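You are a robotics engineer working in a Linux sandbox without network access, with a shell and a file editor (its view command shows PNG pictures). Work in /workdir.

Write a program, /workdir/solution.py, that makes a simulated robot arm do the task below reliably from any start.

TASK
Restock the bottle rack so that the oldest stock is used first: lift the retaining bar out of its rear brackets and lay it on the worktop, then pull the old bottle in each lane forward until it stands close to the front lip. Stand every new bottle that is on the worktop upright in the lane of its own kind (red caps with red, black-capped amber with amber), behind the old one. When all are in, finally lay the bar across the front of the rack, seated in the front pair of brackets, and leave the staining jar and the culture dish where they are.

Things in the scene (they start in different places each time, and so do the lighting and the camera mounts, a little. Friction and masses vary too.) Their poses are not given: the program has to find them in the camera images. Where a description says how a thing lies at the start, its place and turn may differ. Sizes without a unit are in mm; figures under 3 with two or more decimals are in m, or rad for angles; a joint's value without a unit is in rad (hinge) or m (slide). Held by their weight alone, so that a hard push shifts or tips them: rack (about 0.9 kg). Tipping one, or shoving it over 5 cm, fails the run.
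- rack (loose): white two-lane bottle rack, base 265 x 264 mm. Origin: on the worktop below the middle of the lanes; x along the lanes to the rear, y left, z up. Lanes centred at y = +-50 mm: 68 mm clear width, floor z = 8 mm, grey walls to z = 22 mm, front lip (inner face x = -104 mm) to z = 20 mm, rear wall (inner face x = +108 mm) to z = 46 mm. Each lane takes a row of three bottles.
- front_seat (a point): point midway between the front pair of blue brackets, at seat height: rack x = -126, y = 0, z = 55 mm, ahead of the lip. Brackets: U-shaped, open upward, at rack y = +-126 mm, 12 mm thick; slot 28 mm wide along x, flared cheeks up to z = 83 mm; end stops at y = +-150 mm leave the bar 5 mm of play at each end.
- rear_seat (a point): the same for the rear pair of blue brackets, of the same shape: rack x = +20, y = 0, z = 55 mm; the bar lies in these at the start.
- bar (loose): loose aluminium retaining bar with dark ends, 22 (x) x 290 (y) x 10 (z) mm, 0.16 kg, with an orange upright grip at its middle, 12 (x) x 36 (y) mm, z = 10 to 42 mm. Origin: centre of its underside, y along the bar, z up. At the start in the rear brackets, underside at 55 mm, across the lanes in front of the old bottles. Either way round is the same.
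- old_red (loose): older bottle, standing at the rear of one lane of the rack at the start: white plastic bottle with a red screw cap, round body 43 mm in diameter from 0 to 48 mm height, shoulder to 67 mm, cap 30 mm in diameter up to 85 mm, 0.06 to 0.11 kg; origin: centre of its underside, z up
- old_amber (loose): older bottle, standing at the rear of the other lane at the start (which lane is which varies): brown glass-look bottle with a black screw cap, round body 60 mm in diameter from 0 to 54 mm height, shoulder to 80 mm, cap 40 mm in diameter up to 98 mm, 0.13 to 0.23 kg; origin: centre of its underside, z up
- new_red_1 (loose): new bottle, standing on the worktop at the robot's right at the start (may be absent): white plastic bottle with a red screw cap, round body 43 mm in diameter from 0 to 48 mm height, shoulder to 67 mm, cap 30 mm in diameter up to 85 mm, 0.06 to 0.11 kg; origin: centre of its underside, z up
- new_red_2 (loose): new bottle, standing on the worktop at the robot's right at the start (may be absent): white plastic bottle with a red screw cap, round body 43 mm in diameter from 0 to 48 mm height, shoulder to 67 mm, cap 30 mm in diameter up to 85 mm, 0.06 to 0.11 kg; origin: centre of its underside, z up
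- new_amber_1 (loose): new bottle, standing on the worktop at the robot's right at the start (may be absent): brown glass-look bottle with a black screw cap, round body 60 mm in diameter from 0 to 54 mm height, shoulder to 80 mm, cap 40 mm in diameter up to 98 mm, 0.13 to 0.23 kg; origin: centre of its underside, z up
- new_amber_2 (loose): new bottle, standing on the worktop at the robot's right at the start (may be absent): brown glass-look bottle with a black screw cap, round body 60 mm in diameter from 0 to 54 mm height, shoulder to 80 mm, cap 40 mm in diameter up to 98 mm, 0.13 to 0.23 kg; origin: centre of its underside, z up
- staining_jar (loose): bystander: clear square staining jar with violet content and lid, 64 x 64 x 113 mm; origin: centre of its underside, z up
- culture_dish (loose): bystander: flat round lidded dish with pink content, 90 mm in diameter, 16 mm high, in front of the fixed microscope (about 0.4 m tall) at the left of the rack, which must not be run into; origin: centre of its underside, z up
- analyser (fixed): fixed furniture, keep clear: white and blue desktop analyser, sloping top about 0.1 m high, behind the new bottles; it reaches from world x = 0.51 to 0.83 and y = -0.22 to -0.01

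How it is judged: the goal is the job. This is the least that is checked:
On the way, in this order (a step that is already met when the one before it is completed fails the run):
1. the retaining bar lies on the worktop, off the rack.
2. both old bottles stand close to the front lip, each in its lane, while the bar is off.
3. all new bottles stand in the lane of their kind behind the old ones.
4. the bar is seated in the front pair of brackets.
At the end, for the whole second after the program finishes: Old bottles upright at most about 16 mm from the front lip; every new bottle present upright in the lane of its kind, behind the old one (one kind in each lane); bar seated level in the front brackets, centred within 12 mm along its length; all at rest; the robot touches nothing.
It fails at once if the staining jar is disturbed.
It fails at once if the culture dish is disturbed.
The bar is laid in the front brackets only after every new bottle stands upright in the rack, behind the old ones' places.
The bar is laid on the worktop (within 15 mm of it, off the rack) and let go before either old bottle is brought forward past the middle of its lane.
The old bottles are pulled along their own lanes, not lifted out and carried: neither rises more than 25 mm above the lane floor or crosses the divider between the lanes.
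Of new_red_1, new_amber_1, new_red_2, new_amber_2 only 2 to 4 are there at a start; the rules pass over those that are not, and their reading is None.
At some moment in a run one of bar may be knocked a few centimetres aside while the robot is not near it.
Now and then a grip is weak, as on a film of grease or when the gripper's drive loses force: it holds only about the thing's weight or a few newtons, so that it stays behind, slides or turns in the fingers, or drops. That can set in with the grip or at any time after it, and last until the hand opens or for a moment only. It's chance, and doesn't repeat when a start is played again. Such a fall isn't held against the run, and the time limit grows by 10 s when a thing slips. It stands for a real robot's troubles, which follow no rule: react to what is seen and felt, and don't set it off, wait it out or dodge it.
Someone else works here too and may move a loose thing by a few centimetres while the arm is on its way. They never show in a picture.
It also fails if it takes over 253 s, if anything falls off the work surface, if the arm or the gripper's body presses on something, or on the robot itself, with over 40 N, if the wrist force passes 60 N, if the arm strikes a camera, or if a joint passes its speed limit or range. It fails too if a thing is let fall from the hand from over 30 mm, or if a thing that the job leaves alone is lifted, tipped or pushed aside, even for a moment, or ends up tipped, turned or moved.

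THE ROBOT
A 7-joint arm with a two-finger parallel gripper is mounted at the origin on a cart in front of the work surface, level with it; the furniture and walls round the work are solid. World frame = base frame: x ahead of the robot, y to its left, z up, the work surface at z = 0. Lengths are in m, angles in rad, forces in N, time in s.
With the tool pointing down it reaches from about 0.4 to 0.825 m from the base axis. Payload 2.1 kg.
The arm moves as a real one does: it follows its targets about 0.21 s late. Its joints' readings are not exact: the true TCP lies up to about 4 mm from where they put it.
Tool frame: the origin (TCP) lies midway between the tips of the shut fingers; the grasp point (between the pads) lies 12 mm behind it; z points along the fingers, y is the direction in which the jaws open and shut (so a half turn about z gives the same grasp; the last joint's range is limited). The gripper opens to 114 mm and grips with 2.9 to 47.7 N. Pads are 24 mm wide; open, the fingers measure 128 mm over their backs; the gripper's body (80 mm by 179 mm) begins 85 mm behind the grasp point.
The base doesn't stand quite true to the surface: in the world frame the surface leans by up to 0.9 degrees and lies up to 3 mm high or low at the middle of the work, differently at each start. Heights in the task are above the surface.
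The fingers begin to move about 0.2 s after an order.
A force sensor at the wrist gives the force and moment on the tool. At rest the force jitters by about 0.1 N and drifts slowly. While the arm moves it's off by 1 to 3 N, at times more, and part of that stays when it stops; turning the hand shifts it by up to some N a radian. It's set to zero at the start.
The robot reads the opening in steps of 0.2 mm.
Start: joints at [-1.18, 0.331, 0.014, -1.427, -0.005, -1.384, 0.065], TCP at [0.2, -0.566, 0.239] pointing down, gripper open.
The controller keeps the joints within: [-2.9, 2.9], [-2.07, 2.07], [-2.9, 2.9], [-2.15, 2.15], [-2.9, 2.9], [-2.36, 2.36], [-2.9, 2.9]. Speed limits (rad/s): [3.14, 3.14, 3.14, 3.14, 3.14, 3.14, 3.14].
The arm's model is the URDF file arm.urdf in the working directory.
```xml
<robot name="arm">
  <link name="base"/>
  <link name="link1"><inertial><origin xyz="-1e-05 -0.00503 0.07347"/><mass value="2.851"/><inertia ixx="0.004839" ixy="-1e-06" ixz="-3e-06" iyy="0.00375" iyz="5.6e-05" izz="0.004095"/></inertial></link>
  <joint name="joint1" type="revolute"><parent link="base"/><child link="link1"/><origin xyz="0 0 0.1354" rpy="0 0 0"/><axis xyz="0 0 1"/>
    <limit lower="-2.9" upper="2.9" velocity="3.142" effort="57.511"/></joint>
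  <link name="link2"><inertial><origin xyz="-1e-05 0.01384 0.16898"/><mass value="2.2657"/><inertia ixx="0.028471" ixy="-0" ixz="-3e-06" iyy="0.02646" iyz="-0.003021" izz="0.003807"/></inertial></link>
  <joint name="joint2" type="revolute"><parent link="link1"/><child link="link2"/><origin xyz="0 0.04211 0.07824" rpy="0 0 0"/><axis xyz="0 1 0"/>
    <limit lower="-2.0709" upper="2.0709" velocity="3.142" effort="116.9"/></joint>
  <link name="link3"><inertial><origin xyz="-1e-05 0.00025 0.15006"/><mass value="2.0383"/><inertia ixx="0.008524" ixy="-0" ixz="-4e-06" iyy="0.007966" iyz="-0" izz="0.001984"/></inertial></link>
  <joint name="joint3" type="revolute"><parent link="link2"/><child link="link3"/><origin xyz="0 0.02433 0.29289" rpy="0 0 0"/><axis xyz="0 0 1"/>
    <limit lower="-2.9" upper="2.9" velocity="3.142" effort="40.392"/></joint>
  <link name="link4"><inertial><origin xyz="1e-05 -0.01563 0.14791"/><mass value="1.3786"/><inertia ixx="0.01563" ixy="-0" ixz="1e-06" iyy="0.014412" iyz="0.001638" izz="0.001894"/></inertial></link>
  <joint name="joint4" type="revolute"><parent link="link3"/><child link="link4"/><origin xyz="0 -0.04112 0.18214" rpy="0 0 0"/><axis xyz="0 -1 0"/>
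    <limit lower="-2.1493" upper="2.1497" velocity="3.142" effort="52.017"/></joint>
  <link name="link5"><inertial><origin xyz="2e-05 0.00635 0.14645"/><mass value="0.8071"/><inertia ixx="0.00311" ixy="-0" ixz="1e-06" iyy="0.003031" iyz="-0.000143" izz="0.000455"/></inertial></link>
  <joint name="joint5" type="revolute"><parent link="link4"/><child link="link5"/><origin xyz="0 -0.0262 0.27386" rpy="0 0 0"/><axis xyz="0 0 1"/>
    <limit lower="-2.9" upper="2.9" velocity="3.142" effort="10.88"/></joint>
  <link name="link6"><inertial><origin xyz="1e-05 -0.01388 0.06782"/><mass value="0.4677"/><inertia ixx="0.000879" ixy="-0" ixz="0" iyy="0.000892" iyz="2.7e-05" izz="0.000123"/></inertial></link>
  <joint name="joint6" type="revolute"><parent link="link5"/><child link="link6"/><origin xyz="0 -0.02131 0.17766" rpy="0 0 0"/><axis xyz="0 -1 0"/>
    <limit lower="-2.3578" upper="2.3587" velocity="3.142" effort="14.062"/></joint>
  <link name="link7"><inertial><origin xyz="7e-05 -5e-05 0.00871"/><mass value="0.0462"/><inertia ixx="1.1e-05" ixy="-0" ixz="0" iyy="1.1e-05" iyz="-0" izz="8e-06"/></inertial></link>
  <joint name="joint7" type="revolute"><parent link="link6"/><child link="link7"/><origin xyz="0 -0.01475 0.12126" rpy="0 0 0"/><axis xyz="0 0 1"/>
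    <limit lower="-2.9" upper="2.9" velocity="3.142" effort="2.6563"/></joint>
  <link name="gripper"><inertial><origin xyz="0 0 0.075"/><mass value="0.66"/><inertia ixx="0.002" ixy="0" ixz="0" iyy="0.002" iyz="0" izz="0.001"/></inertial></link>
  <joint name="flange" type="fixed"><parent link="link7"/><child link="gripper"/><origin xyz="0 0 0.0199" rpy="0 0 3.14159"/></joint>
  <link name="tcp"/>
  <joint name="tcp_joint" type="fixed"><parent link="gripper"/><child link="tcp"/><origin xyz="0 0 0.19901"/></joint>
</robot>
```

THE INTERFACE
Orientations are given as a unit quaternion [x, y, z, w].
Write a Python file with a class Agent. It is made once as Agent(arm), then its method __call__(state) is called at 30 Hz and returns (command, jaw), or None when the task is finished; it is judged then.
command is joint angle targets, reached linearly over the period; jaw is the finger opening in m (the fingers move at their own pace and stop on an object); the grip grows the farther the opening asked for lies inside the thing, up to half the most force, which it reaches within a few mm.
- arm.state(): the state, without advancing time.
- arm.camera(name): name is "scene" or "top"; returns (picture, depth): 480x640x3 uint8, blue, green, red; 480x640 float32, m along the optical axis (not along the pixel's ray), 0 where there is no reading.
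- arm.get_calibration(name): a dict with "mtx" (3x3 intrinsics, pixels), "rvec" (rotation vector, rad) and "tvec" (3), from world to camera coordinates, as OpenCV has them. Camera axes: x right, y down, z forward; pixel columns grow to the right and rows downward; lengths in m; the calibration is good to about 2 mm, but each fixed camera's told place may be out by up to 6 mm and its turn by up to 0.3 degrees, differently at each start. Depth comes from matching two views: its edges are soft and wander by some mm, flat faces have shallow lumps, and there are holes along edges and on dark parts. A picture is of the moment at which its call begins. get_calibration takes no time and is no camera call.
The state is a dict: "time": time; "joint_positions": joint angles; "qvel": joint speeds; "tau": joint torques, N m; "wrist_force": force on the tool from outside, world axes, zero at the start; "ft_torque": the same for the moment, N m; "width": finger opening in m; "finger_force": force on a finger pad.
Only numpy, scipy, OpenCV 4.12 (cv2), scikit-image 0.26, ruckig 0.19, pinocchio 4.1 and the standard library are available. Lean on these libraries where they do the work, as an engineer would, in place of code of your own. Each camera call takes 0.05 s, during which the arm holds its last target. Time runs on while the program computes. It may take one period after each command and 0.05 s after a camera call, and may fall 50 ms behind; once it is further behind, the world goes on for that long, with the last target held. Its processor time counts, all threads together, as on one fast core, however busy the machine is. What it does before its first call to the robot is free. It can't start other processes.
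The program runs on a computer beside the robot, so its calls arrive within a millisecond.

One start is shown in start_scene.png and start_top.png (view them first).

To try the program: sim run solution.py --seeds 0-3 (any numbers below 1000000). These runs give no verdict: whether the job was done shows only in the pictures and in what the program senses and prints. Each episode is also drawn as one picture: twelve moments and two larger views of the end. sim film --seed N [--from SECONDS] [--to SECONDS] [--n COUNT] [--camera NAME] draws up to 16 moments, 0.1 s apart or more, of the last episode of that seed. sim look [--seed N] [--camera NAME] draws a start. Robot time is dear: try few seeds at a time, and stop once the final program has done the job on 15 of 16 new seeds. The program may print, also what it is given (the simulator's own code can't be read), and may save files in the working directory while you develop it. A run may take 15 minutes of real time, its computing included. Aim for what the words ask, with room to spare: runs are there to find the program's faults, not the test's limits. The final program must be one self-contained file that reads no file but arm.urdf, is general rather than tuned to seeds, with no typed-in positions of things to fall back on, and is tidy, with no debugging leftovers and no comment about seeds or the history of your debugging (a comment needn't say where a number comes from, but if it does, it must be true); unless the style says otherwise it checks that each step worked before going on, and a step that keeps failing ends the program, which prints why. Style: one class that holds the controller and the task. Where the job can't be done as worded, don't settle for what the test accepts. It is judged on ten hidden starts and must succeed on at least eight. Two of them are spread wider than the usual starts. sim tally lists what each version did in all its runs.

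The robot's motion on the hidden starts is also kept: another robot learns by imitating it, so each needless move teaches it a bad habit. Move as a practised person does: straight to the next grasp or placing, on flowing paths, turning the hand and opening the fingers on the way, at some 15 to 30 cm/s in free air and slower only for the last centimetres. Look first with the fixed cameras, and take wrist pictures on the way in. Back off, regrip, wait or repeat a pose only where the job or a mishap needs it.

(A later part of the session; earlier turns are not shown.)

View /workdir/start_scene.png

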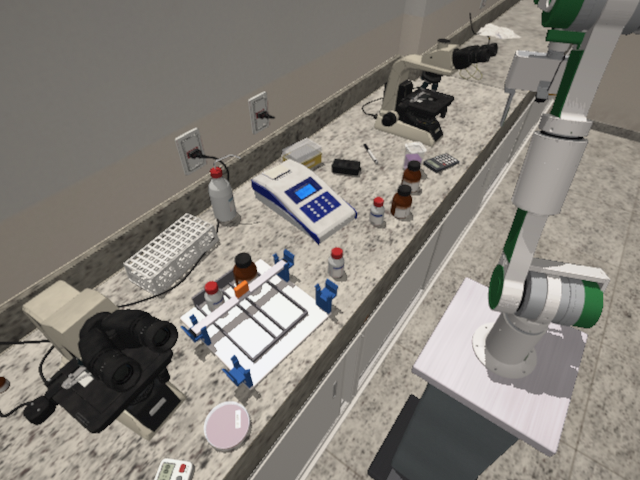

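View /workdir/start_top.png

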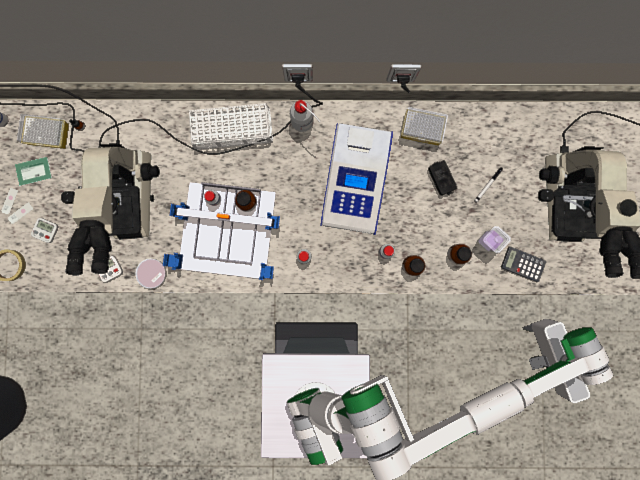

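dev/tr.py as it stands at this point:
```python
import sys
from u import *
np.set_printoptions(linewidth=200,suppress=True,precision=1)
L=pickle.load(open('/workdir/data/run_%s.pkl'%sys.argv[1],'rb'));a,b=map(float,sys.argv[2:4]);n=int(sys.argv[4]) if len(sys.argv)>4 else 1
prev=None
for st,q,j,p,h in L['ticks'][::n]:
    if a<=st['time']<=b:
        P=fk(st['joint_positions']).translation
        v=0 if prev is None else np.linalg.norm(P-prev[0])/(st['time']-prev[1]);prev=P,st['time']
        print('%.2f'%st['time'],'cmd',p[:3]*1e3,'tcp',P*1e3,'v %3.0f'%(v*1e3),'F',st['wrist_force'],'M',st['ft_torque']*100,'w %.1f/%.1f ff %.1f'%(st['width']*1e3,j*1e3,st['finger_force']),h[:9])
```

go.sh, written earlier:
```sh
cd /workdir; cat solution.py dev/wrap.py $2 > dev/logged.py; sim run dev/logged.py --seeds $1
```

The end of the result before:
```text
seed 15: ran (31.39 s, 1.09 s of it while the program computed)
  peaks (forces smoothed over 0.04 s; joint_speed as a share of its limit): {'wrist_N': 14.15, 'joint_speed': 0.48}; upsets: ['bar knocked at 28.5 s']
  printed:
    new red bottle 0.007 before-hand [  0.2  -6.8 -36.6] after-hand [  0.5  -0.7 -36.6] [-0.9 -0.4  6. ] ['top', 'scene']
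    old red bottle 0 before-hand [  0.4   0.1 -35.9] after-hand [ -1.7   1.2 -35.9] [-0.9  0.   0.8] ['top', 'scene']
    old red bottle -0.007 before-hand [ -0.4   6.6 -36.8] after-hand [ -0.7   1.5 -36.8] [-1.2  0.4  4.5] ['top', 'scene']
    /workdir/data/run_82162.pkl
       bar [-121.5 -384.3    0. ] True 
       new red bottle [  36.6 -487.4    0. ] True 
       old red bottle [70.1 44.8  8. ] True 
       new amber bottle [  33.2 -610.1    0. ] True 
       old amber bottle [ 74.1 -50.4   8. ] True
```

```bash
cd /workdir && cat > dev/exp2.py <<'E'
_L=Agent
class Agent(_L):
    def _release(s,t,z):
        if t.kind!='bar' and not t.old:
            yield from s._wait(.5)
            import copy
            def see(tag):
                h=s._tool(s.state['joint_positions']).act(np.array([0,0,-.012]));v=s._view('scene');held,s.held=s.held,None
                v.open[:]=1;v.depth=v.depth*0
                c=copy.copy(t);c.at=np.r_[h[:2],z];s.things[s.things.index(t)]=c
                ok=s._locate(c,[v],.01);s.things[s.things.index(c)]=t;s.held=held
                print(tag,t.name,ok,(c.at-h)@turn(s.rack.yaw)*1e3,s.state['wrist_force'])
                u,w=s._indices('scene',h);return cv2.resize(v.picture[w-40:w+30,u-35:u+35],None,fx=8,fy=8,interpolation=cv2.INTER_CUBIC)
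            a=see('held');yield from super()._release(t,z);yield from s._wait(.5);b=see('open')
            yield from s._rise(TALLEST+PAD_BACK);yield from s._until(s._arrived);yield from s._wait(.3)
            s._look();print('after',s._on_rack(t.at)*1e3)
            cv2.imwrite('/workdir/pics/rel_%s.png'%t.kind,np.hstack([a,b]))
            if t.kind=='amber': raise Failure('x')
        else: yield from super()._release(t,z)
E
bash dev/go.sh 15 dev/exp2.py | head -16; python3 -c "
import cv2,numpy as np
cv2.imwrite('/workdir/pics/g.png',np.vstack([cv2.imread('/workdir/pics/rel_%s.png'%k) for k in('red','amber')]))"
```

View /workdir/pics/g.png

```text
seed 15: ran (42.69 s, 0.68 s of it while the program computed)
  peaks (forces smoothed over 0.04 s; joint_speed as a share of its limit): {'wrist_N': 12.35, 'joint_speed': 0.31}; upsets: ['bar knocked at 28.5 s']
  printed:
    held new red bottle True [ -1.6   2.3 -36.6] [-1.2  0.3  0.1]
    open new red bottle True [ -5.3   3.8 -36.6] [-1.5 -0.   0.6]
    after [-7.1 50.1  8. ]
    held new amber bottle True [  0.1  -1.8 -40.6] [-1.3 -0.1 -1. ]
    open new amber bottle True [ -4.5   3.1 -40.6] [-1.3 -0.   0.7]
    after [  1.6 -49.9   8. ]
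    Stopped: x.
    /workdir/data/run_82162.pkl
       bar [-120.9 -383.2    0. ] True 
       new red bottle [-11.4  53.3   8. ] True 
       old red bottle [-76.9  51.8   8. ] True 
       new amber bottle [  1.6 -49.9   8. ] True 
       old amber bottle [-68.3 -46.6   8. ] True
```

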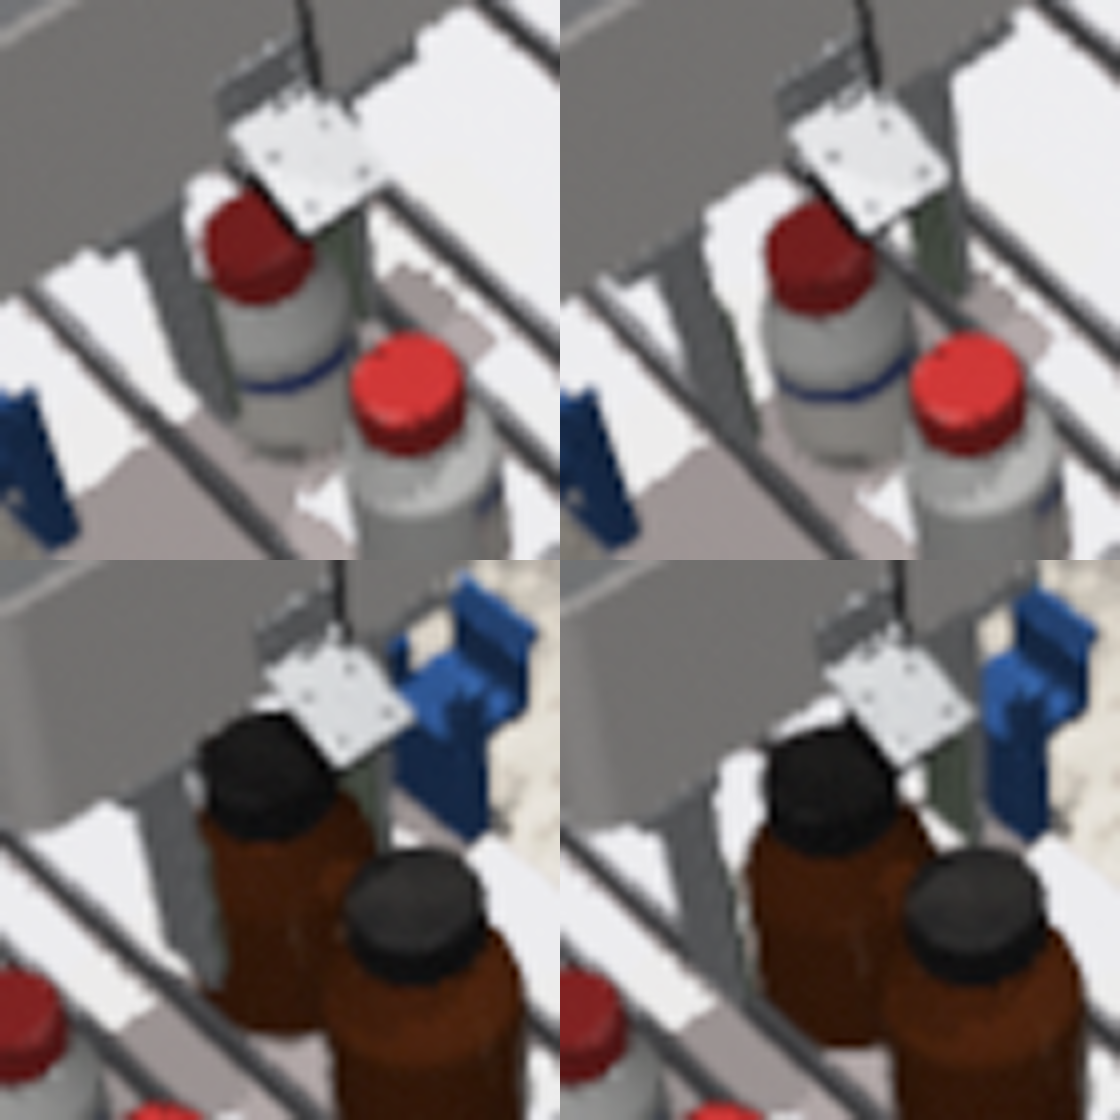

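```bash
cd /workdir && python3 dev/tr.py 32368 53.4 58 2 | cut -c1-150; python3 dev/tr.py 92069 13.4 17 2 | cut -c1-150
```

```text
53.42 cmd [750.7 114.   59. ] tcp [751.9 112.4  97.6] v   0 F [-0.5  0.9 -0.4] M [-0.9  0.4  1.6] w 36.1/36.0 ff 0.0 
53.49 cmd [750.7 114.   46.7] tcp [752.  112.3  83.8] v 207 F [-0.3 -0.2  0.3] M [-0.9  1.2 -0.5] w 36.1/36.0 ff 0.0 
53.56 cmd [750.7 114.   37.8] tcp [752.  112.2  69.9] v 210 F [-1.4  0.9 -0.1] M [ 1.9 -0.7 -0.8] w 36.1/36.0 ff 0.0 
53.62 cmd [750.7 114.   32.4] tcp [751.9 112.1  56.4] v 202 F [-0.5  0.6 -1.7] M [ 0.5 -0.6 -0.7] w 36.1/36.0 ff 0.0 
53.69 cmd [750.7 114.   30.3] tcp [751.7 112.   44.4] v 179 F [-0.4  0.1 -0.3] M [ 1.2 -0.3  0.8] w 36.1/36.0 ff 0.0 
53.76 cmd [750.7 114.   30. ] tcp [751.4 111.8  34.7] v 146 F [-1.   0.4 -0.4] M [ 1.1  0.6 -0.2] w 36.1/36.0 ff 0.0 
53.83 cmd [750.7 114.   30. ] tcp [751.1 111.6  27.8] v 104 F [-0.3  0.3 -0.7] M [0.4 0.1 0.7] w 36.1/5.0 ff 0.0 
53.89 cmd [750.7 114.   30. ] tcp [751.  111.4  23.5] v  64 F [ 0.4  0.5 -0.5] M [ 1.  -1.4  0.3] w 36.1/5.0 ff 0.0 
53.96 cmd [750.7 114.   30. ] tcp [751.  111.3  21.1] v  35 F [ 0.1  0.9 -0.3] M [ 0.1 -2.1 -0.2] w 36.1/5.0 ff 0.0 
54.12 cmd [750.7 114.   30. ] tcp [751.  111.3  18.8] v  14 F [-0.1  0.1 -0.3] M [-0.7 -1.5  0.6] w 27.7/5.0 ff 0.0 
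54.19 cmd [750.7 114.   30. ] tcp [751.  111.4  18.4] v   6 F [0.1 0.3 0.1] M [ 0.8  0.5 -0.2] w 19.1/5.0 ff 0.0 
54.26 cmd [750.7 114.   30. ] tcp [750.3 111.3  18.3] v  11 F [ 0.   0.2 -1.1] M [-1.7  1.7  0.5] w 11.9/5.0 ff 23.8 bar
54.33 cmd [750.7 114.   31. ] tcp [750.3 111.3  18.3] v   0 F [-0.2  0.2  0.3] M [ 1.  -0.5  0.7] w 11.9/5.0 ff 23.8 bar
54.39 cmd [750.7 114.   34.6] tcp [750.3 111.3  18.3] v   0 F [-0.2  0.3  0.4] M [ 0.5 -0.8  1.8] w 11.9/5.0 ff 23.8 bar
54.46 cmd [750.7 114.   41.7] tcp [750.3 111.3  18.3] v   0 F [-0.2  0.2  0.5] M [1.2 1.4 0.6] w 11.9/5.0 ff 23.8 bar
54.52 cmd [750.7 114.   52.4] tcp [750.3 111.3  18.3] v   0 F [-0.1  0.2  0.4] M [-0.7 -1.3  0.2] w 11.9/5.0 ff 23.8 bar
54.59 cmd [750.7 114.   65.8] tcp [749.5 111.3  18.4] v  12 F [ 0.7  0.  -2.1] M [  2.8 -15.3  -1.8] w 11.9/5.0 ff 23.8 bar
54.66 cmd [750.7 114.   80.4] tcp [745.2 110.9  22.1] v  84 F [-0.   0.3 -3.8] M [ 2.1  2.4 -1.5] w 11.9/5.0 ff 23.8 bar
54.73 cmd [750.7 114.   95.1] tcp [745.7 110.9  31.5] v 142 F [ 0.1  0.6 -4.8] M [-0.3  0.3  0.9] w 11.9/5.0 ff 23.8 bar
54.79 cmd [750.7 114.  109.8] tcp [749.5 111.6  44.9] v 209 F [-0.5 -0.5 -2.4] M [ 2.1  1.2 -1.8] w 11.9/5.0 ff 23.8 bar
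54.86 cmd [750.7 114.  124.4] tcp [750.9 111.9  59.4] v 219 F [-1.1  0.3 -1.4] M [ 1.1  0.7 -0.1] w 11.9/5.0 ff 23.8 bar
54.92 cmd [750.6 114.  138.9] tcp [751.1 111.9  73.4] v 210 F [-0.1  0.7 -2.5] M [-1.   1.5  0.5] w 11.9/5.0 ff 23.8 bar
54.99 cmd [749.8 114.2 151.8] tcp [751.3 112.   87.5] v 212 F [-0.5  1.3 -1.7] M [ 0.5  0.1 -0.9] w 11.9/5.0 ff 23.8 bar
55.06 cmd [746.9 114.7 161.5] tcp [751.6 111.9 101.9] v 215 F [ 0.6 -0.2 -1.5] M [-1.5 -0.1 -1.6] w 11.9/5.0 ff 23.8 bar
55.12 cmd [740.6 115.9 167.7] tcp [751.4 112.  115.7] v 208 F [-0.8 -0.1 -2.3] M [ 1.9 -1.3  0.1] w 11.9/5.0 ff 23.8 bar
55.19 cmd [730.8 117.7 170.4] tcp [750.3 111.6 128.1] v 187 F [-0.9  0.3 -1.9] M [ 1.  -7.2  0.1] w 11.9/5.0 ff 23.8 bar
55.26 cmd [717.5 120.1 171. ] tcp [747.  111.3 138.6] v 165 F [-0.1 -0.2 -3.1] M [-3.3  0.7  1.1] w 11.9/5.0 ff 13.5 bar
55.33 cmd [701.2 123.1 171. ] tcp [743.2 112.5 147.9] v 152 F [ 1.5 -0.4 -2.1] M [  0.2 -17.2  -1.3] w 11.9/5.0 ff 23.9 bar
55.39 cmd [683.2 126.4 171. ] tcp [734.  114.3 153.6] v 164 F [-0.3 -0.3 -2.1] M [1.5 1.4 0.5] w 11.9/5.0 ff 23.9 bar
55.46 cmd [664.8 129.7 171. ] tcp [722.8 116.7 156.5] v 177 F [ 1.1  0.3 -2.3] M [-0.  -8.9 -0.5] w 11.9/5.0 ff 23.8 bar
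55.52 cmd [646.5 133.1 171. ] tcp [708.7 119.5 158.3] v 217 F [ 0.7  0.8 -2.3] M [-1.4 -3.2 -0.1] w 11.9/5.0 ff 23.9 bar
55.59 cmd [628.1 136.5 171. ] tcp [692.9 122.8 159.5] v 242 F [ 1.2  0.5 -1. ] M [-0.2 -1.9 -0.5] w 11.9/5.0 ff 23.8 bar
55.66 cmd [609.7 139.8 171. ] tcp [676.1 126.2 160.3] v 258 F [ 1.3 -0.1 -1.3] M [-0.2 -0.7  0.3] w 11.9/5.0 ff 23.9 bar
55.73 cmd [591.4 143.2 171. ] tcp [658.6 129.7 160.8] v 268 F [-0.3 -0.2 -2.2] M [-0.6 -0.9 -0.9] w 11.9/5.0 ff 23.8 bar
55.79 cmd [573.  146.5 171. ] tcp [640.6 133.2 161.1] v 274 F [-0.3  0.1 -1.1] M [-0.2  0.  -0.2] w 11.9/5.0 ff 23.8 bar
55.86 cmd [554.6 149.9 171. ] tcp [622.5 136.7 161.4] v 277 F [ 1.4  1.2 -3.4] M [1.7 0.2 0.5] w 11.9/5.0 ff 23.9 bar
55.92 cmd [536.3 153.3 171. ] tcp [604.2 140.2 161.5] v 279 F [ 1.3  0.2 -2.2] M [ 0.7 -0.3  0.5] w 11.9/5.0 ff 23.8 bar
55.99 cmd [517.9 156.6 171. ] tcp [585.9 143.8 161.6] v 280 F [ 0.6  1.4 -1.4] M [ 0.7 -0.6 -0.2] w 11.9/5.0 ff 23.8 bar
56.06 cmd [499.6 160.  171. ] tcp [567.6 147.2 161.7] v 281 F [ 0.2  0.8 -2.6] M [0.3 1.7 1. ] w 11.9/5.0 ff 23.9 bar
56.12 cmd [481.2 163.3 171. ] tcp [549.2 150.8 161.8] v 281 F [-0.2  0.3 -1.8] M [ 0.4  0.7 -1.1] w 11.9/5.0 ff 23.9 bar
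56.19 cmd [462.8 166.7 171. ] tcp [530.8 154.3 161.9] v 281 F [ 1.1  1.2 -1. ] M [-0.4 -0.3  0.9] w 11.9/5.0 ff 23.9 bar
56.26 cmd [444.5 170.  171. ] tcp [512.3 157.7 162. ] v 282 F [-0.7 -0.1 -1.2] M [1.  1.3 0.8] w 11.9/5.0 ff 23.9 bar
56.33 cmd [427.1 173.2 171. ] tcp [493.9 161.2 162. ] v 281 F [ 1.4  0.4 -1.8] M [ 0.9 -1.4 -1.2] w 11.9/5.0 ff 23.8 bar
56.39 cmd [412. 176. 171.] tcp [475.4 164.7 162.1] v 282 F [ 0.   0.2 -2. ] M [0.5 0.7 0.1] w 11.9/5.0 ff 23.9 bar
56.51 cmd [400.3 178.1 171. ] tcp [442.8 170.  162.3] v 283 F [-0.5 -1.  -2.8] M [-3.8 10.3 -1.6] w 11.9/5.0 ff 23.9 bar
56.58 cmd [392.1 179.4 171. ] tcp [429.1 174.1 162.1] v 215 F [ 0.1  0.7 -2.6] M [17.6  7.5  1.3] w 11.9/5.0 ff 23.8 bar
56.64 cmd [387.3 180.3 170.7] tcp [418.3 175.3 162. ] v 163 F [ 0.7 -0.5 -1.8] M [ 3.9  1.7 -1.2] w 11.9/5.0 ff 23.9 bar
56.71 cmd [385.5 180.8 168.6] tcp [407.6 176.6 161.8] v 162 F [-1.3 -0.6 -1.4] M [-2.8  7.5  0. ] w 11.9/5.0 ff 23.9 bar
56.77 cmd [385.2 180.9 163.3] tcp [399.6 178.8 161.1] v 124 F [-0.9  1.1 -1.7] M [12.4  8.1 -0.3] w 11.9/5.0 ff 23.9 bar
56.84 cmd [385.2 180.9 154.5] tcp [394.2 179.1 159.6] v  85 F [-0.4  0.  -1.5] M [-0.5  4.8 -0.8] w 11.9/5.0 ff 23.9 bar
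56.91 cmd [385.2 180.9 143.5] tcp [390.6 180.  156.5] v  72 F [-0.4  0.2 -0.6] M [ 6.9  3.7 -0.6] w 11.9/5.0 ff 23.9 bar
56.98 cmd [385.2 180.9 132.1] tcp [388.6 180.  151.7] v  78 F [-1.1  0.1 -1.2] M [0.3 3.2 0.1] w 11.9/5.0 ff 23.9 bar
57.04 cmd [385.2 180.9 121.9] tcp [387.8 180.2 144.7] v 105 F [ 0.6  0.5 -1.9] M [ 0.4 -2.6  0.5] w 11.9/5.0 ff 23.8 bar
57.11 cmd [385.2 180.9 114.7] tcp [386.9 180.2 135.6] v 138 F [ 0.9  0.2 -1. ] M [0.3 0.  0.4] w 11.9/5.0 ff 23.8 bar
57.17 cmd [385.2 180.9 110.9] tcp [386.5 180.  126. ] v 144 F [-0.3 -0.3 -1. ] M [ 0.5 -0.5 -0.4] w 11.9/5.0 ff 23.8 bar
57.24 cmd [385.2 180.9 109.2] tcp [386.2 179.7 117.1] v 133 F [ 0.6 -1.1 -2.2] M [ 0.3  0.6 -0.5] w 11.9/5.0 ff 23.8 bar
57.31 cmd [385.2 180.9 108. ] tcp [386.1 179.1 110. ] v 108 F [-0.4  0.4 -2.5] M [ 2.4 -0.7  0.2] w 11.9/5.0 ff 23.9 bar
57.38 cmd [385.2 180.9 106.8] tcp [386.3 178.4 104.7] v  79 F [ 0.2  0.4 -2.3] M [-2.9 -2.9 -1. ] w 11.9/5.0 ff 23.8 bar
57.44 cmd [385.2 180.9 105.6] tcp [386.2 178.5 101.1] v  55 F [-0.3  0.3 -1.1] M [ 0.1 -0.   0.5] w 11.9/5.0 ff 23.9 bar
57.51 cmd [385.2 180.9 104.4] tcp [386.  179.3  98.4] v  41 F [ 0.1  1.1 -1.3] M [3.3 0.9 0.9] w 11.9/5.0 ff 23.8 bar
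57.58 cmd [385.2 180.9 103.2] tcp [385.8 179.7  96.4] v  31 F [ 0.6  0.2 -1.4] M [ 2.5 -0.8 -0.5] w 11.9/5.0 ff 23.9 bar
57.64 cmd [385.2 180.9 102. ] tcp [385.8 179.7  94.7] v  25 F [ 0.3 -0.4 -1.4] M [ 1.5  1.3 -1.4] w 11.9/5.0 ff 23.8 bar
57.71 cmd [385.2 180.9 100.8] tcp [385.8 179.6  93.2] v  22 F [-0.1 -0.8 -1.7] M [-0.7 -0.3 -0.4] w 11.9/5.0 ff 23.8 bar
57.77 cmd [385.2 180.9  99.6] tcp [385.7 179.7  91.9] v  21 F [-0.2 -0.4 -1.2] M [ 1.4 -1.4  0.6] w 11.9/5.0 ff 23.9 bar
57.84 cmd [385.2 180.9  98.4] tcp [385.7 179.8  90.5] v  20 F [-0.3  0.1 -1.4] M [ 1.  -0.1 -0.5] w 11.9/5.0 ff 23.9 bar
57.91 cmd [385.2 180.9  97.2] tcp [385.6 179.7  89.3] v  19 F [-0.5 -0.1 -1.4] M [-0.7 -1.3  0.8] w 11.9/5.0 ff 23.8 bar
57.98 cmd [385.2 180.9  96. ] tcp [385.6 179.6  88. ] v  19 F [-0.2 -0.6 -1.8] M [ 1.4 -0.2 -0.8] w 11.9/5.0 ff 23.8 bar
13.60 cmd [624.1 127.5  48. ] tcp [624.3 128.5  38.4] v   0 F [ 0.2 -0.4  0. ] M [ 3.9 -3.   0.4] w 67.1/53.0 ff 0.0 
13.67 cmd [624.1 127.5  48. ] tcp [623.8 128.1  38.2] v  10 F [-0.  -1.6  0.2] M [-8.1 -4.8  2.5] w 58.5/53.0 ff 0.2 
13.73 cmd [623.8 127.6  48.3] tcp [623.7 128.2  38.2] v   2 F [ 0.1 -0.8  0.5] M [-6.6 -4.6  0.9] w 57.8/53.0 ff 23.9 old amber
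13.80 cmd [622.1 128.1  49.4] tcp [623.7 128.2  38.2] v   0 F [ 0.1 -0.7  1. ] M [-4.1 -3.9  0.9] w 57.8/53.0 ff 23.9 old amber
13.87 cmd [617.5 128.9  50. ] tcp [623.7 128.2  38.2] v   0 F [ 0.1 -0.6  2.3] M [-2.2 -4.6 -0.8] w 57.8/53.0 ff 23.9 old amber
13.93 cmd [609.6 129.8  50. ] tcp [623.7 128.2  38.1] v   1 F [ 0.3 -0.6  6.6] M [-2.4 -3.5 -2.3] w 57.8/53.0 ff 23.9 old amber
14.00 cmd [599.6 130.7  50. ] tcp [623.5 128.2  38.1] v   2 F [ 2.8 -0.3  4. ] M [  8.9 -41.7  -2.2] w 57.8/53.0 ff 23.9 old amber
14.07 cmd [589.  131.6  50. ] tcp [618.8 128.5  38.1] v  71 F [ 3.4 -1.   4.2] M [  6.3 -34.2  -3. ] w 57.8/53.0 ff 23.9 old amber
14.13 cmd [578.4 132.4  50. ] tcp [611.4 129.5  38. ] v 112 F [ 3.4 -0.9  3.7] M [  4.  -36.4  -2.6] w 57.8/53.0 ff 23.9 old amber
14.20 cmd [567.8 133.3  50. ] tcp [602.5 131.1  38. ] v 136 F [ 2.8 -0.   2.6] M [  3.5 -29.3  -0.9] w 57.8/53.0 ff 23.9 old amber
14.27 cmd [557.2 134.2  50. ] tcp [593.  132.1  37.9] v 142 F [ 1.8 -1.3  2.7] M [  2.2 -29.9  -2.3] w 57.8/53.0 ff 23.9 old amber
14.33 cmd [546.6 135.   50. ] tcp [583.  133.   37.8] v 151 F [ 1.3 -1.4  2.1] M [  4.2 -26.1  -3.2] w 57.8/53.0 ff 23.9 old amber
14.40 cmd [536.  135.9  50. ] tcp [572.7 133.9  37.7] v 156 F [ 0.9 -1.1  2.5] M [  4.2 -26.1  -1.1] w 57.8/53.0 ff 23.9 old amber
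14.47 cmd [525.3 136.8  50. ] tcp [562.2 134.9  37.6] v 158 F [1.8 0.3 2.5] M [  2.2 -26.2  -1.8] w 57.8/53.0 ff 23.9 old amber
14.53 cmd [514.7 137.7  50. ] tcp [551.6 135.8  37.6] v 160 F [2.  0.2 1.5] M [  3.  -25.1  -2.6] w 57.8/53.0 ff 23.9 old amber
14.60 cmd [504.3 138.5  50. ] tcp [540.5 136.6  37.4] v 166 F [ 0.7 -0.4  2.2] M [  3.2 -13.5  -1. ] w 57.3/53.0 ff 20.1 old amber
14.67 cmd [494.8 139.3  48.6] tcp [530.  137.5  37.2] v 159 F [ 0.9  0.7 -0.2] M [  2.7 -17.6  -0.7] w 57.6/53.0 ff 17.4 old amber
14.73 cmd [486.1 139.8  48. ] tcp [519.5 138.4  37.1] v 159 F [1.4 0.2 1.6] M [  4.3 -19.8  -2.2] w 57.6/53.0 ff 17.2 old amber
14.80 cmd [479.6 140.3  48. ] tcp [509.6 139.3  36.9] v 148 F [0.6 0.3 4.6] M [  5.4 -27.   -1. ] w 57.3/53.0 ff 23.9 old amber
14.87 cmd [476.3 140.8  48. ] tcp [500.8 140.1  36.8] v 132 F [ 0.9 -0.4  3.9] M [ -1.1 -31.5   1.3] w 57.3/53.0 ff 23.9 old amber
14.93 cmd [475.4 141.   48. ] tcp [492.8 140.8  36.8] v 121 F [ 1.6 -0.5  3.7] M [  0.8 -31.8   0.3] w 57.3/53.0 ff 23.9 old amber
15.00 cmd [475.3 141.1  48. ] tcp [486.3 141.2  36.7] v  98 F [ 1.2 -0.8  3.5] M [  0.2 -31.4  -0.1] w 57.3/53.0 ff 23.9 old amber
15.07 cmd [475.3 141.1  48. ] tcp [481.9 141.5  36.7] v  66 F [ 1.6 -1.1  3.6] M [  2.3 -30.3  -0.7] w 57.3/53.0 ff 23.9 old amber
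15.13 cmd [475.3 141.1  48. ] tcp [479.3 141.6  36.7] v  40 F [ 1.6 -0.1  3.9] M [  1.1 -31.9  -0.5] w 57.3/53.0 ff 23.9 old amber
15.20 cmd [475.3 141.1  48. ] tcp [478.5 141.7  36.7] v  12 F [2.8 0.2 3.1] M [ 12.8 -59.   -1.1] w 57.3/84.0 ff 23.9 
15.27 cmd [475.3 141.1  48. ] tcp [478.3 141.5  36.8] v   4 F [3.7 0.2 2.5] M [ 23.1 -79.4  -2. ] w 57.3/84.0 ff 23.9 
15.33 cmd [475.3 141.1  48. ] tcp [478.2 141.5  36.8] v   2 F [4.4 0.4 2.1] M [ 28.3 -95.6  -5.6] w 57.3/84.0 ff 23.9 
15.40 cmd [475.3 141.1  48. ] tcp [475.7 141.4  36.5] v  38 F [ 1.2 -0.8  1.1] M [-9.  -3.8 -0.9] w 58.9/84.0 ff 0.0 
15.47 cmd [475.3 141.1  48. ] tcp [469.4 140.5  34.7] v  99 F [-0.5  0.7 -0.6] M [10.4  5.6 -2.1] w 65.7/84.0 ff 0.0 
15.53 cmd [475.3 141.1  48. ] tcp [471.4 141.1  34.7] v  31 F [ 0.  -0.7  0.3] M [ 3.7 -5.4  0.3] w 74.1/53.0 ff 0.0 
15.60 cmd [475.3 141.1  48. ] tcp [473.1 141.3  34.7] v  26 F [ 0.6 -0.1  0.3] M [ 1.8 -7.5  0.5] w 81.3/53.0 ff 0.0 
15.83 cmd [475.3 141.1  48. ] tcp [473.  141.2  35. ] v   1 F [-0.3 -0.5 -0.1] M [ 1.6 -2.6 -0.2] w 71.5/53.0 ff 0.0 
15.90 cmd [475.3 141.1  48. ] tcp [473.2 141.2  35.1] v   4 F [-0.1 -0.3 -0.1] M [ 1.6 -3.3  0.3] w 62.7/53.0 ff 0.0 
15.97 cmd [475.4 141.1  48. ] tcp [473.3 141.4  35.1] v   4 F [ 0.  -0.5 -0.6] M [-1.4 -9.3  0.7] w 57.3/53.0 ff 23.8 old amber
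16.03 cmd [476.2 141.1  48.8] tcp [473.3 141.3  35.2] v   1 F [ 0.  -0.4 -1.9] M [ 1.4 -3.7  1.1] w 57.3/53.0 ff 23.8 old amber
16.10 cmd [478.7 141.1  49.8] tcp [473.4 141.5  35.4] v   5 F [-0.2 -0.3 -1.9] M [ 6.2 -0.5  1.3] w 57.3/53.0 ff 23.8 old amber
16.17 cmd [482.1 141.1  50. ] tcp [473.8 141.6  36. ] v  11 F [ 0.2 -0.3 -2. ] M [ 3.7  0.1 -1.7] w 57.3/53.0 ff 23.8 old amber
16.23 cmd [484.7 141.1  49.7] tcp [474.2 141.8  37.2] v  20 F [ 0.2 -0.3 -1.8] M [ 4.1  0.4 -1. ] w 57.3/53.0 ff 23.8 old amber
16.30 cmd [485.6 141.1  48.6] tcp [476.6 142.3  38.8] v  43 F [ 0.  -0.4 -1.2] M [ 2.8  2.8 -1.6] w 57.3/53.0 ff 23.8 old amber
16.37 cmd [485.6 141.1  48. ] tcp [480.4 143.   39.6] v  59 F [ 0.2 -0.2 -1.6] M [ 5.8 -1.7  0.2] w 57.3/53.0 ff 23.8 old amber
16.43 cmd [485.6 141.1  48. ] tcp [483.8 143.5  39.3] v  52 F [ 0.4 -0.7 -1.8] M [ 3.2 -3.3  0.4] w 57.3/53.0 ff 23.8 old amber
16.50 cmd [485.6 141.1  48. ] tcp [484.8 143.2  38.7] v  19 F [ 0.3  0.  -1.8] M [3.1 0.  0.5] w 57.3/84.0 ff 23.8 
16.57 cmd [485.6 141.1  48. ] tcp [484.8 142.7  37.9] v  14 F [ 0.4  0.1 -1.8] M [ 1.8 -1.9 -1. ] w 57.3/84.0 ff 23.8 
16.63 cmd [485.6 141.1  48. ] tcp [484.7 142.4  37.4] v   9 F [ 0.1 -0.1 -1.9] M [ 2.5 -0.7 -1.9] w 57.3/84.0 ff 23.8 
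16.85 cmd [485.6 141.1  48.3] tcp [485.9 142.3  37.3] v   5 F [ 0.1 -0.4  0.6] M [ 3.5 -2.7 -2.7] w 72.0/84.0 ff 0.0 
16.92 cmd [485.6 141.1  50.4] tcp [486.2 142.4  37.2] v   6 F [ 0.3 -0.3  0.5] M [ 4.5 -1.8 -1.5] w 80.2/84.0 ff 0.0 
16.98 cmd [485.6 141.1  55.7] tcp [486.2 142.3  37.2] v   1 F [ 0.2 -0.4  0.3] M [ 4.7 -3.6 -1.4] w 82.9/84.0 ff 0.0
```

```bash
cd /workdir && python3 dev/tr.py 92069 47.5 48.6 1 | cut -c1-150; python3 dev/tr.py 32368 11.3 13.6 1 | cut -c1-150; python3 - <<'E'
import pickle,glob,numpy as np
for f in sorted(glob.glob('/workdir/data/run_*.pkl')):
    T=pickle.load(open(f,'rb'))['ticks'];out=[];k=3
    while k<len(T):
        if T[k][4] and T[k-3][4] and T[k][0]['finger_force']<21:
            j=k
            while j<len(T) and T[j][4] and T[j][0]['finger_force']<21:j+=1
            out.append('%.1f %s n%d min%.0f'%(T[k][0]['time'],T[k][4][:7],j-k,min(t[0]['finger_force'] for t in T[k:j])));k=j
        k+=1
    print(f[-10:],out)
E
```

```text
47.55 cmd [ 381.  -433.8   36. ] tcp [ 381.5 -433.4   29.2] v   0 F [ 0.3 -0.8  0.4] M [ 5.8 -2.2 -1.6] w 62.4/36.0 ff 0.0 
47.58 cmd [ 381.  -433.8   36. ] tcp [ 381.5 -433.3   28.9] v   8 F [-0.1 -0.7  0.5] M [ 5.8 -1.7 -1. ] w 58.7/36.0 ff 0.0 
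47.62 cmd [ 381.  -433.8   36. ] tcp [ 381.4 -433.3   28.7] v   6 F [ 0.1 -0.6  0.4] M [ 6.3 -3.   0.5] w 54.5/36.0 ff 0.0 
47.65 cmd [ 381.  -433.8   36. ] tcp [ 381.4 -433.3   28.5] v   5 F [ 0.3 -0.7  0.6] M [ 5.5 -1.4 -2.4] w 50.1/36.0 ff 0.0 
47.68 cmd [ 381.  -433.8   36. ] tcp [ 381.4 -433.2   28.4] v   4 F [ 0.2 -0.6  0.7] M [ 5.3 -1.1 -0.2] w 45.7/36.0 ff 0.0 
47.72 cmd [ 381.  -433.8   36. ] tcp [ 381.3 -433.1   28.3] v   6 F [ 0.3 -0.4  1.7] M [ 9.9 -6.4 -1.3] w 41.9/36.0 ff 24.1 new red b
47.75 cmd [ 381.  -433.8   36.3] tcp [ 381.3 -433.1   28.3] v   1 F [ 0.2 -0.8  1.1] M [ 4.5  0.6 -3. ] w 41.9/36.0 ff 23.8 new red b
47.78 cmd [ 381.  -433.8   37. ] tcp [ 381.3 -433.1   28.3] v   0 F [ 0.1 -0.7  1.6] M [ 7.8 -1.8 -1.2] w 41.9/36.0 ff 23.8 new red b
47.82 cmd [ 381.  -433.8   38.4] tcp [ 381.3 -433.1   28.3] v   0 F [ 0.  -0.7  1.6] M [ 8.2 -2.4 -0.9] w 41.9/36.0 ff 23.8 new red b
47.85 cmd [ 381.  -433.8   40.6] tcp [ 381.3 -433.1   28.3] v   0 F [ 0.1 -0.6  1.7] M [ 6.9 -2.5 -1.4] w 41.9/36.0 ff 23.8 new red b
47.88 cmd [ 381.  -433.8   43.7] tcp [ 381.3 -433.1   28.3] v   1 F [ 0.1 -0.7  1.4] M [10.  -4.4 -1.8] w 41.9/36.0 ff 23.8 new red b
47.92 cmd [ 381.  -433.8   47.4] tcp [ 381.2 -432.9   28.2] v   5 F [ 0.  -0.7  0.8] M [ 6.4 -1.9  0.4] w 42.2/36.0 ff 9.5 new red b
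47.95 cmd [ 381.  -433.8   50.1] tcp [ 381.2 -432.9   28.2] v   0 F [ 0.1 -0.5  0.6] M [ 6.2 -1.1 -0.9] w 42.2/36.0 ff 7.4 new red b
47.98 cmd [ 381.  -433.8   50.4] tcp [ 381.  -432.8   28.3] v   9 F [ 0.6 -1.   0.2] M [-3.7 -3.7 -1.3] w 42.2/36.0 ff 6.9 new red b
48.02 cmd [ 381.  -433.8   48.1] tcp [ 380.1 -431.8   28.5] v  40 F [ 0.6  0.2 -0.4] M [ 2.2 -3.5 -0.5] w 42.2/36.0 ff 6.8 new red b
48.05 cmd [ 381.  -433.8   44.8] tcp [ 379.1 -430.8   29.5] v  49 F [-0.2  0.1 -0.8] M [ 4.  -1.5 -0.4] w 42.2/36.0 ff 6.8 new red b
48.08 cmd [ 381.  -433.8   41.5] tcp [ 378.5 -430.3   30.8] v  48 F [-0.2  0.7 -0.1] M [ 4.5 -2.5  0.6] w 42.2/36.0 ff 6.8 new red b
48.12 cmd [ 381.  -433.8   38.3] tcp [ 378.2 -430.    32.3] v  45 F [0.1 0.1 0.7] M [ 5.7  0.1 -1.3] w 42.2/36.0 ff 6.8 new red b
48.15 cmd [ 381.  -433.8   36.3] tcp [ 378.2 -430.1   33.3] v  31 F [ 0.2 -0.2  0.4] M [ 6.7 -2.4 -0.6] w 42.2/36.0 ff 6.8 new red b
48.18 cmd [ 381.  -433.8   36. ] tcp [ 378.4 -430.3   33.6] v  13 F [ 0.1 -0.3  0.6] M [ 6.7 -2.3  0.7] w 42.2/36.0 ff 6.8 new red b
48.22 cmd [ 381.  -433.8   36. ] tcp [ 378.5 -430.3   33.5] v   3 F [ 0.1 -0.2  0.7] M [ 7.7 -1.5 -1.5] w 42.2/36.0 ff 6.8 new red b
48.25 cmd [ 381.  -433.8   36. ] tcp [ 378.8 -430.7   33.5] v  16 F [-0.8  0.4  1. ] M [14.6  5.   0.2] w 42.2/36.0 ff 6.8 new red b
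48.28 cmd [ 381.  -433.8   36. ] tcp [ 379.9 -431.8   33.5] v  45 F [ 0.  -0.4  1.4] M [ 6.1 -2.   0. ] w 42.2/36.0 ff 6.8 new red b
48.32 cmd [ 381.  -433.8   36. ] tcp [ 380.5 -432.4   33.3] v  27 F [ 0.1 -0.2  0.8] M [ 7.4 -2.9 -0.3] w 42.2/36.0 ff 6.8 new red b
48.35 cmd [ 381.  -433.8   36. ] tcp [ 380.8 -432.5   32.8] v  19 F [-0.3  0.4  0.5] M [16.4  1.2 -0.1] w 42.2/67.0 ff 6.8 
48.38 cmd [ 381.  -433.8   36. ] tcp [ 381.4 -433.    32.3] v  25 F [0.1 0.1 1.1] M [12.5 -1.6 -0.7] w 42.2/67.0 ff 6.8 
48.42 cmd [ 381.  -433.8   36. ] tcp [ 381.7 -433.3   31.9] v  19 F [0.3 0.1 1. ] M [12.2 -1.9 -0.6] w 42.2/67.0 ff 6.8 
48.45 cmd [ 381.  -433.8   36. ] tcp [ 382.  -433.4   31.4] v  15 F [0.4 0.  0.9] M [14.7  2.4 -0.4] w 42.2/67.0 ff 6.8 
48.48 cmd [ 381.  -433.8   36. ] tcp [ 382.2 -433.5   31. ] v  15 F [ 0.4 -0.3  0.6] M [13.8  0.5 -0.6] w 42.2/67.0 ff 6.8 
48.52 cmd [ 381.  -433.8   36. ] tcp [ 382.5 -433.5   30.7] v  12 F [ 0.2 -0.1  1. ] M [14.7 -0.1  1.6] w 42.2/67.0 ff 6.8 
48.55 cmd [ 381.  -433.8   36. ] tcp [ 382.6 -433.5   30.3] v  11 F [ 0.3 -0.1  1.2] M [11.8 -2.   0.6] w 42.2/67.0 ff 6.8 
48.58 cmd [ 381.  -433.8   36. ] tcp [ 382.8 -433.5   29.9] v  13 F [ 0.1 -0.1  0.5] M [ 5.  -2.4 -0.6] w 43.8/67.0 ff 0.0 
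11.35 cmd [588.1 154.1  48. ] tcp [589.1 152.3  37.8] v   0 F [ 0.7  0.2 -0.1] M [ 2.2 -0.9 -2.5] w 79.5/53.0 ff 0.0 
11.38 cmd [588.1 154.1  48. ] tcp [589.1 152.4  37.4] v  11 F [ 0.3  0.2 -0.2] M [ 1.9 -0.9  0.2] w 75.7/53.0 ff 0.0 
11.42 cmd [588.1 154.1  48. ] tcp [589.1 152.4  37.1] v   9 F [ 0.3  0.5 -0.3] M [ 1.  -0.7 -1. ] w 71.5/53.0 ff 0.0 
11.45 cmd [588.1 154.1  48. ] tcp [589.1 152.4  36.9] v   7 F [ 0.4  0.3 -0.2] M [ 2.4 -2.7  0.2] w 67.1/53.0 ff 0.0 
11.48 cmd [588.1 154.1  48. ] tcp [589.2 152.2  36.7] v   9 F [ 0.5 -0.9  0. ] M [-13.8  -5.2  -1.8] w 62.7/53.0 ff 0.1 
11.52 cmd [588.1 154.1  48. ] tcp [589.  152.1  36.6] v   7 F [-0.3  0.5  2.3] M [ 1.7 -2.3  0.7] w 58.7/53.0 ff 24.5 old amber
11.55 cmd [587.9 154.1  48.3] tcp [589.  152.1  36.6] v   1 F [ 0.4 -0.7  1.3] M [-20.8  -6.5   0.8] w 58.7/53.0 ff 23.8 old amber
11.58 cmd [587.3 154.   48.8] tcp [589.  152.2  36.6] v   4 F [0.5 0.1 1.8] M [-7.  -1.5 -0.6] w 58.7/53.0 ff 23.8 old amber
11.62 cmd [586.1 153.9  49.4] tcp [589.  152.2  36.6] v   0 F [0.5 0.  2.1] M [-1.2  0.4 -2.3] w 58.7/53.0 ff 23.8 old amber
11.65 cmd [584.3 153.6  49.8] tcp [589.  152.3  36.6] v   0 F [ 0.5 -0.1  1.7] M [-10.2  -2.1  -0.1] w 58.7/53.0 ff 23.8 old amber
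11.68 cmd [581.5 153.3  50. ] tcp [589.  152.2  36.6] v   1 F [0.5 0.3 2.8] M [ 2.  -1.2 -0.7] w 58.7/53.0 ff 23.8 old amber
11.72 cmd [578.  152.9  49.7] tcp [589.1 152.3  36.4] v   6 F [ 0.9 -0.4  1.2] M [-8.8 -2.2 -2.3] w 58.5/53.0 ff 17.7 old amber
11.75 cmd [573.7 152.4  48.5] tcp [588.7 152.4  35.5] v  28 F [ 0.2 -0.3  1.2] M [5.6 0.8 7.6] w 58.0/53.0 ff 9.5 old amber
11.78 cmd [568.9 151.9  48. ] tcp [588.3 152.4  34.9] v  25 F [ 1.1 -0.4  0.3] M [ -9.6 -10.5  -2.9] w 58.2/53.0 ff 8.2 old amber
11.82 cmd [563.7 151.5  48. ] tcp [586.9 152.2  34.5] v  41 F [2.2 0.4 0.1] M [  5.8 -18.3  -1.2] w 58.2/53.0 ff 7.9 old amber
11.85 cmd [558.5 151.2  48. ] tcp [584.7 151.9  34.3] v  69 F [ 1.7  0.6 -0.2] M [  1.5 -16.2   4.1] w 58.2/53.0 ff 7.8 old amber
11.88 cmd [553.2 151.   48. ] tcp [582.  151.5  34.2] v  82 F [ 1.6  1.6 -0.5] M [  3.7 -17.4  -1.5] w 58.2/53.0 ff 7.8 old amber
11.92 cmd [548.2 151.   48. ] tcp [578.8 151.1  34.1] v  96 F [ 1.3  1.  -0.1] M [  2.2 -16.9  -1.9] w 58.2/53.0 ff 7.8 old amber
11.95 cmd [543.6 151.   48. ] tcp [575.1 150.8  34.1] v 111 F [ 1.5  0.8 -0.2] M [  1.4 -17.6  -1.1] w 58.2/53.0 ff 7.8 old amber
11.98 cmd [539.5 151.   48. ] tcp [571.1 150.4  34.1] v 123 F [ 0.9 -0.1  0.1] M [  0.8 -12.9  -1.3] w 58.2/53.0 ff 7.8 old amber
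12.02 cmd [536.3 151.   48. ] tcp [566.7 150.1  34.1] v 130 F [ 0.1 -0.1  0.4] M [-0.4 -9.8 -2.1] w 58.2/53.0 ff 7.8 old amber
12.05 cmd [533.9 151.1  48. ] tcp [562.3 150.   34.1] v 133 F [ 0.8  0.5 -0.4] M [ 2.  -9.6 -0.9] w 58.2/53.0 ff 7.8 old amber
12.08 cmd [532.4 151.1  48. ] tcp [557.9 149.8  34.1] v 134 F [ 0.6  0.2 -0.5] M [ 0.6 -8.4 -1.5] w 58.2/53.0 ff 7.8 old amber
12.12 cmd [531.8 151.1  48. ] tcp [553.5 149.7  34. ] v 131 F [ 0.2  0.5 -0.3] M [ 0.4 -6.8 -1.1] w 58.2/53.0 ff 7.8 old amber
12.15 cmd [532.1 151.1  48. ] tcp [549.4 149.6  34.1] v 122 F [ 0.1  0.3 -0.6] M [-0.1 -5.1 -0.2] w 58.2/53.0 ff 7.8 old amber
12.18 cmd [533.2 151.1  48. ] tcp [545.7 149.6  34.1] v 110 F [ 0.4  0.3 -1.3] M [-1.8 -2.8  0.6] w 58.2/53.0 ff 7.8 old amber
12.22 cmd [535.2 151.2  48. ] tcp [542.6 149.4  34.3] v  93 F [ 0.8  0.2 -0.8] M [-11.7  -5.   -0.8] w 58.2/53.0 ff 7.8 old amber
12.25 cmd [538.  151.2  48. ] tcp [540.3 149.2  34.5] v  72 F [-0.   0.7 -0.5] M [-15.   -6.7  -2.8] w 58.2/53.0 ff 7.8 old amber
12.28 cmd [541.2 151.2  48. ] tcp [538.5 149.1  34.7] v  52 F [ 0.9 -0.5 -0.2] M [-19.7  -8.9  -0.9] w 58.2/53.0 ff 7.8 old amber
12.32 cmd [544.9 151.2  48. ] tcp [537.5 149.1  34.9] v  33 F [ 0.6 -0.4 -0.3] M [-21.3 -11.4  -0.4] w 58.2/53.0 ff 7.8 old amber
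12.35 cmd [548.7 151.3  48. ] tcp [537.  149.   35.1] v  13 F [ 0.5 -0.4 -0.5] M [-20.2  -7.9  -1.7] w 58.2/53.0 ff 7.8 old amber
12.38 cmd [552.5 151.3  48. ] tcp [537.  149.   35.1] v   1 F [ 0.5 -0.   0.8] M [-13.2  -4.1  -0.5] w 58.2/53.0 ff 7.8 old amber
12.42 cmd [556.2 151.3  48. ] tcp [537.  149.   35.2] v   3 F [ 0.5 -0.5 -1. ] M [-17.6  -9.1  -1.1] w 58.2/53.0 ff 7.8 old amber
12.45 cmd [559.4 151.3  48. ] tcp [536.7 148.9  35.5] v  13 F [ 0.1  0.  -0.7] M [-9.2  0.8 -3.3] w 58.2/53.0 ff 7.8 old amber
12.48 cmd [562.2 151.3  48. ] tcp [538.1 149.1  35.6] v  43 F [-1.6 -0.5 -0.6] M [-14.9  19.1  -1.9] w 58.2/53.0 ff 7.8 old amber
12.52 cmd [564.1 151.4  48. ] tcp [541.1 149.4  35.8] v  91 F [ 0.3 -1.1  0.3] M [-20.5  12.8  -0.4] w 58.2/53.0 ff 7.8 old amber
12.55 cmd [565.3 151.4  48. ] tcp [544.5 149.7  36. ] v 101 F [ 0.1 -0.4 -1.1] M [-6.3 13.2 -2.4] w 58.2/53.0 ff 7.8 old amber
12.58 cmd [566.  151.4  48. ] tcp [548.  149.9  36.2] v 107 F [ 0.1 -0.2  0.3] M [-3.8 10.8 -0.7] w 58.2/53.0 ff 7.8 old amber
12.62 cmd [566.2 151.4  48. ] tcp [551.4 150.1  36.2] v 103 F [-0.4  0.4  0.4] M [ 1.6  5.2 -0.8] w 58.2/53.0 ff 7.8 old amber
12.65 cmd [566.3 151.4  48. ] tcp [554.5 150.3  36.2] v  92 F [-0.1 -0.1  0.3] M [-0.9  3.7 -2.3] w 58.2/53.0 ff 7.8 old amber
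12.68 cmd [566.3 151.4  48. ] tcp [557.1 150.2  36.2] v  77 F [0.6 0.3 0.9] M [-1.1  7.8 -3.1] w 58.2/53.0 ff 7.8 old amber
12.72 cmd [566.3 151.4  48. ] tcp [559.2 150.2  36.2] v  65 F [0.1 0.6 0.2] M [-1.9  9.1 -3.3] w 58.2/53.0 ff 7.8 old amber
12.75 cmd [566.3 151.4  48. ] tcp [561.  150.2  36.2] v  54 F [0.5 0.8 0.4] M [-1.9  8.5 -3.5] w 58.2/53.0 ff 7.8 old amber
12.78 cmd [566.3 151.4  48. ] tcp [562.4 150.1  36.1] v  41 F [0.1 1.1 1. ] M [0.4 9.6 0.5] w 58.2/53.0 ff 7.8 old amber
12.82 cmd [566.3 151.4  48. ] tcp [563.4 150.1  36. ] v  31 F [0.  0.5 0.7] M [ 0.7 10.1 -1.8] w 58.2/84.0 ff 7.8 
12.85 cmd [566.3 151.4  48. ] tcp [564.2 150.   35.9] v  23 F [0.  0.7 0.8] M [ 1.6 12.1 -0.2] w 58.2/84.0 ff 7.8 
12.88 cmd [566.3 151.4  48. ] tcp [564.7 150.   35.9] v  17 F [-0.1  0.9  0.4] M [ 0.7 10.1 -0.2] w 58.2/84.0 ff 7.8 
12.92 cmd [566.3 151.4  48. ] tcp [565.2 149.9  35.8] v  14 F [-0.8  0.8  0.6] M [ 1.6 11.4 -2.2] w 58.2/84.0 ff 7.8 
12.95 cmd [566.3 151.4  48. ] tcp [565.5 149.9  35.8] v  11 F [-0.8  0.8  0.8] M [ 2.   9.8 -0.7] w 58.2/84.0 ff 7.8 
12.98 cmd [566.3 151.4  48. ] tcp [565.8 149.8  35.7] v   8 F [-0.7  1.   0.8] M [ 1.3 10.7  0.1] w 58.2/84.0 ff 7.8 
13.02 cmd [566.3 151.4  48. ] tcp [566.  149.8  35.7] v   6 F [-0.6  0.9  0.3] M [ 1.5 12.1 -0.5] w 58.2/84.0 ff 7.8 
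13.05 cmd [566.3 151.4  48. ] tcp [566.5 149.8  35.6] v  16 F [-0.1  0.5 -0.6] M [ 1.2 -1.8  0.9] w 59.6/84.0 ff 0.0 
13.08 cmd [566.3 151.4  48. ] tcp [567.2 149.9  35.6] v  19 F [ 0.2  0.7 -0.6] M [ 1.6 -2.  -0.4] w 62.7/84.0 ff 0.0 
13.12 cmd [566.3 151.4  48. ] tcp [567.8 150.   35.6] v  19 F [ 0.1  0.6 -0.1] M [ 1.7 -1.4  0.5] w 66.4/84.0 ff 0.0 
13.15 cmd [566.3 151.4  48. ] tcp [568.4 150.2  35.6] v  18 F [ 0.3  0.8 -0.1] M [ 0.9 -0.1  0.2] w 70.6/53.0 ff 0.0 
13.18 cmd [566.3 151.4  48. ] tcp [568.7 150.2  35.6] v   9 F [ 0.8  0.8 -0.1] M [ 3.7 -4.2 -1.8] w 75.0/53.0 ff 0.0 
13.22 cmd [566.3 151.4  48. ] tcp [568.3 150.1  35.6] v  11 F [ 0.1  0.6 -0. ] M [ 1.3 -0.2 -0.8] w 79.2/53.0 ff 0.0 
13.25 cmd [566.3 151.4  48. ] tcp [568.1 150.   35.6] v   8 F [ 0.3  0.8 -0.3] M [-0.3  0.2 -0.5] w 81.5/53.0 ff 0.0 
13.28 cmd [566.3 151.4  48. ] tcp [567.9 149.9  35.6] v   5 F [ 0.1  0.4 -0.1] M [ 0.4 -0.4  0. ] w 82.7/53.0 ff 0.0 
13.42 cmd [566.3 151.4  48. ] tcp [567.4 149.7  35.6] v   4 F [-0.2  0.5 -0.4] M [ 1.6 -1.4  0.2] w 79.5/53.0 ff 0.0 
13.45 cmd [566.3 151.4  48. ] tcp [567.3 149.7  35.6] v   3 F [ 0.   0.2 -0. ] M [ 1.5 -0.8  0.8] w 75.7/53.0 ff 0.0 
13.48 cmd [566.3 151.4  48. ] tcp [567.3 149.6  35.6] v   2 F [-0.   0.4 -0.4] M [ 1.6 -1.3  0.8] w 71.5/53.0 ff 0.0 
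13.52 cmd [566.3 151.4  48. ] tcp [567.2 149.6  35.6] v   2 F [ 0.   0.3 -0.1] M [ 2.  -1.4  1.4] w 67.1/53.0 ff 0.0 
13.55 cmd [566.3 151.4  48. ] tcp [567.1 149.6  35.5] v   2 F [ 0.1  0.4 -0.2] M [ 2.7 -0.9 -0. ] w 62.7/53.0 ff 0.0 
13.58 cmd [566.3 151.4  48. ] tcp [567.1 149.8  35.5] v   7 F [ 0.   1.7 -0.2] M [11.6 -1.6 -1. ] w 58.5/53.0 ff 0.6 
_11894.pkl ['22.8 new amb n8 min0']
_27927.pkl ['4.8 new red n58 min1']
_31362.pkl ['43.3 bar n12 min0']
_31363.pkl []
_32368.pkl ['11.7 old amb n33 min8', '55.2 bar n3 min13']
_33718.pkl ['30.6 new red n13 min2']
_39474.pkl []
_44802.pkl []
_48499.pkl ['32.0 new red n10 min0']
_73445.pkl ['30.4 new amb n10 min0']
_82162.pkl []
_92069.pkl ['14.6 old amb n6 min17', '47.9 new red n13 min7']
n_9548.pkl ['23.5 new red n10 min0']
n_9735.pkl ['40.1 new amb n11 min7']
n_drop.pkl []
```

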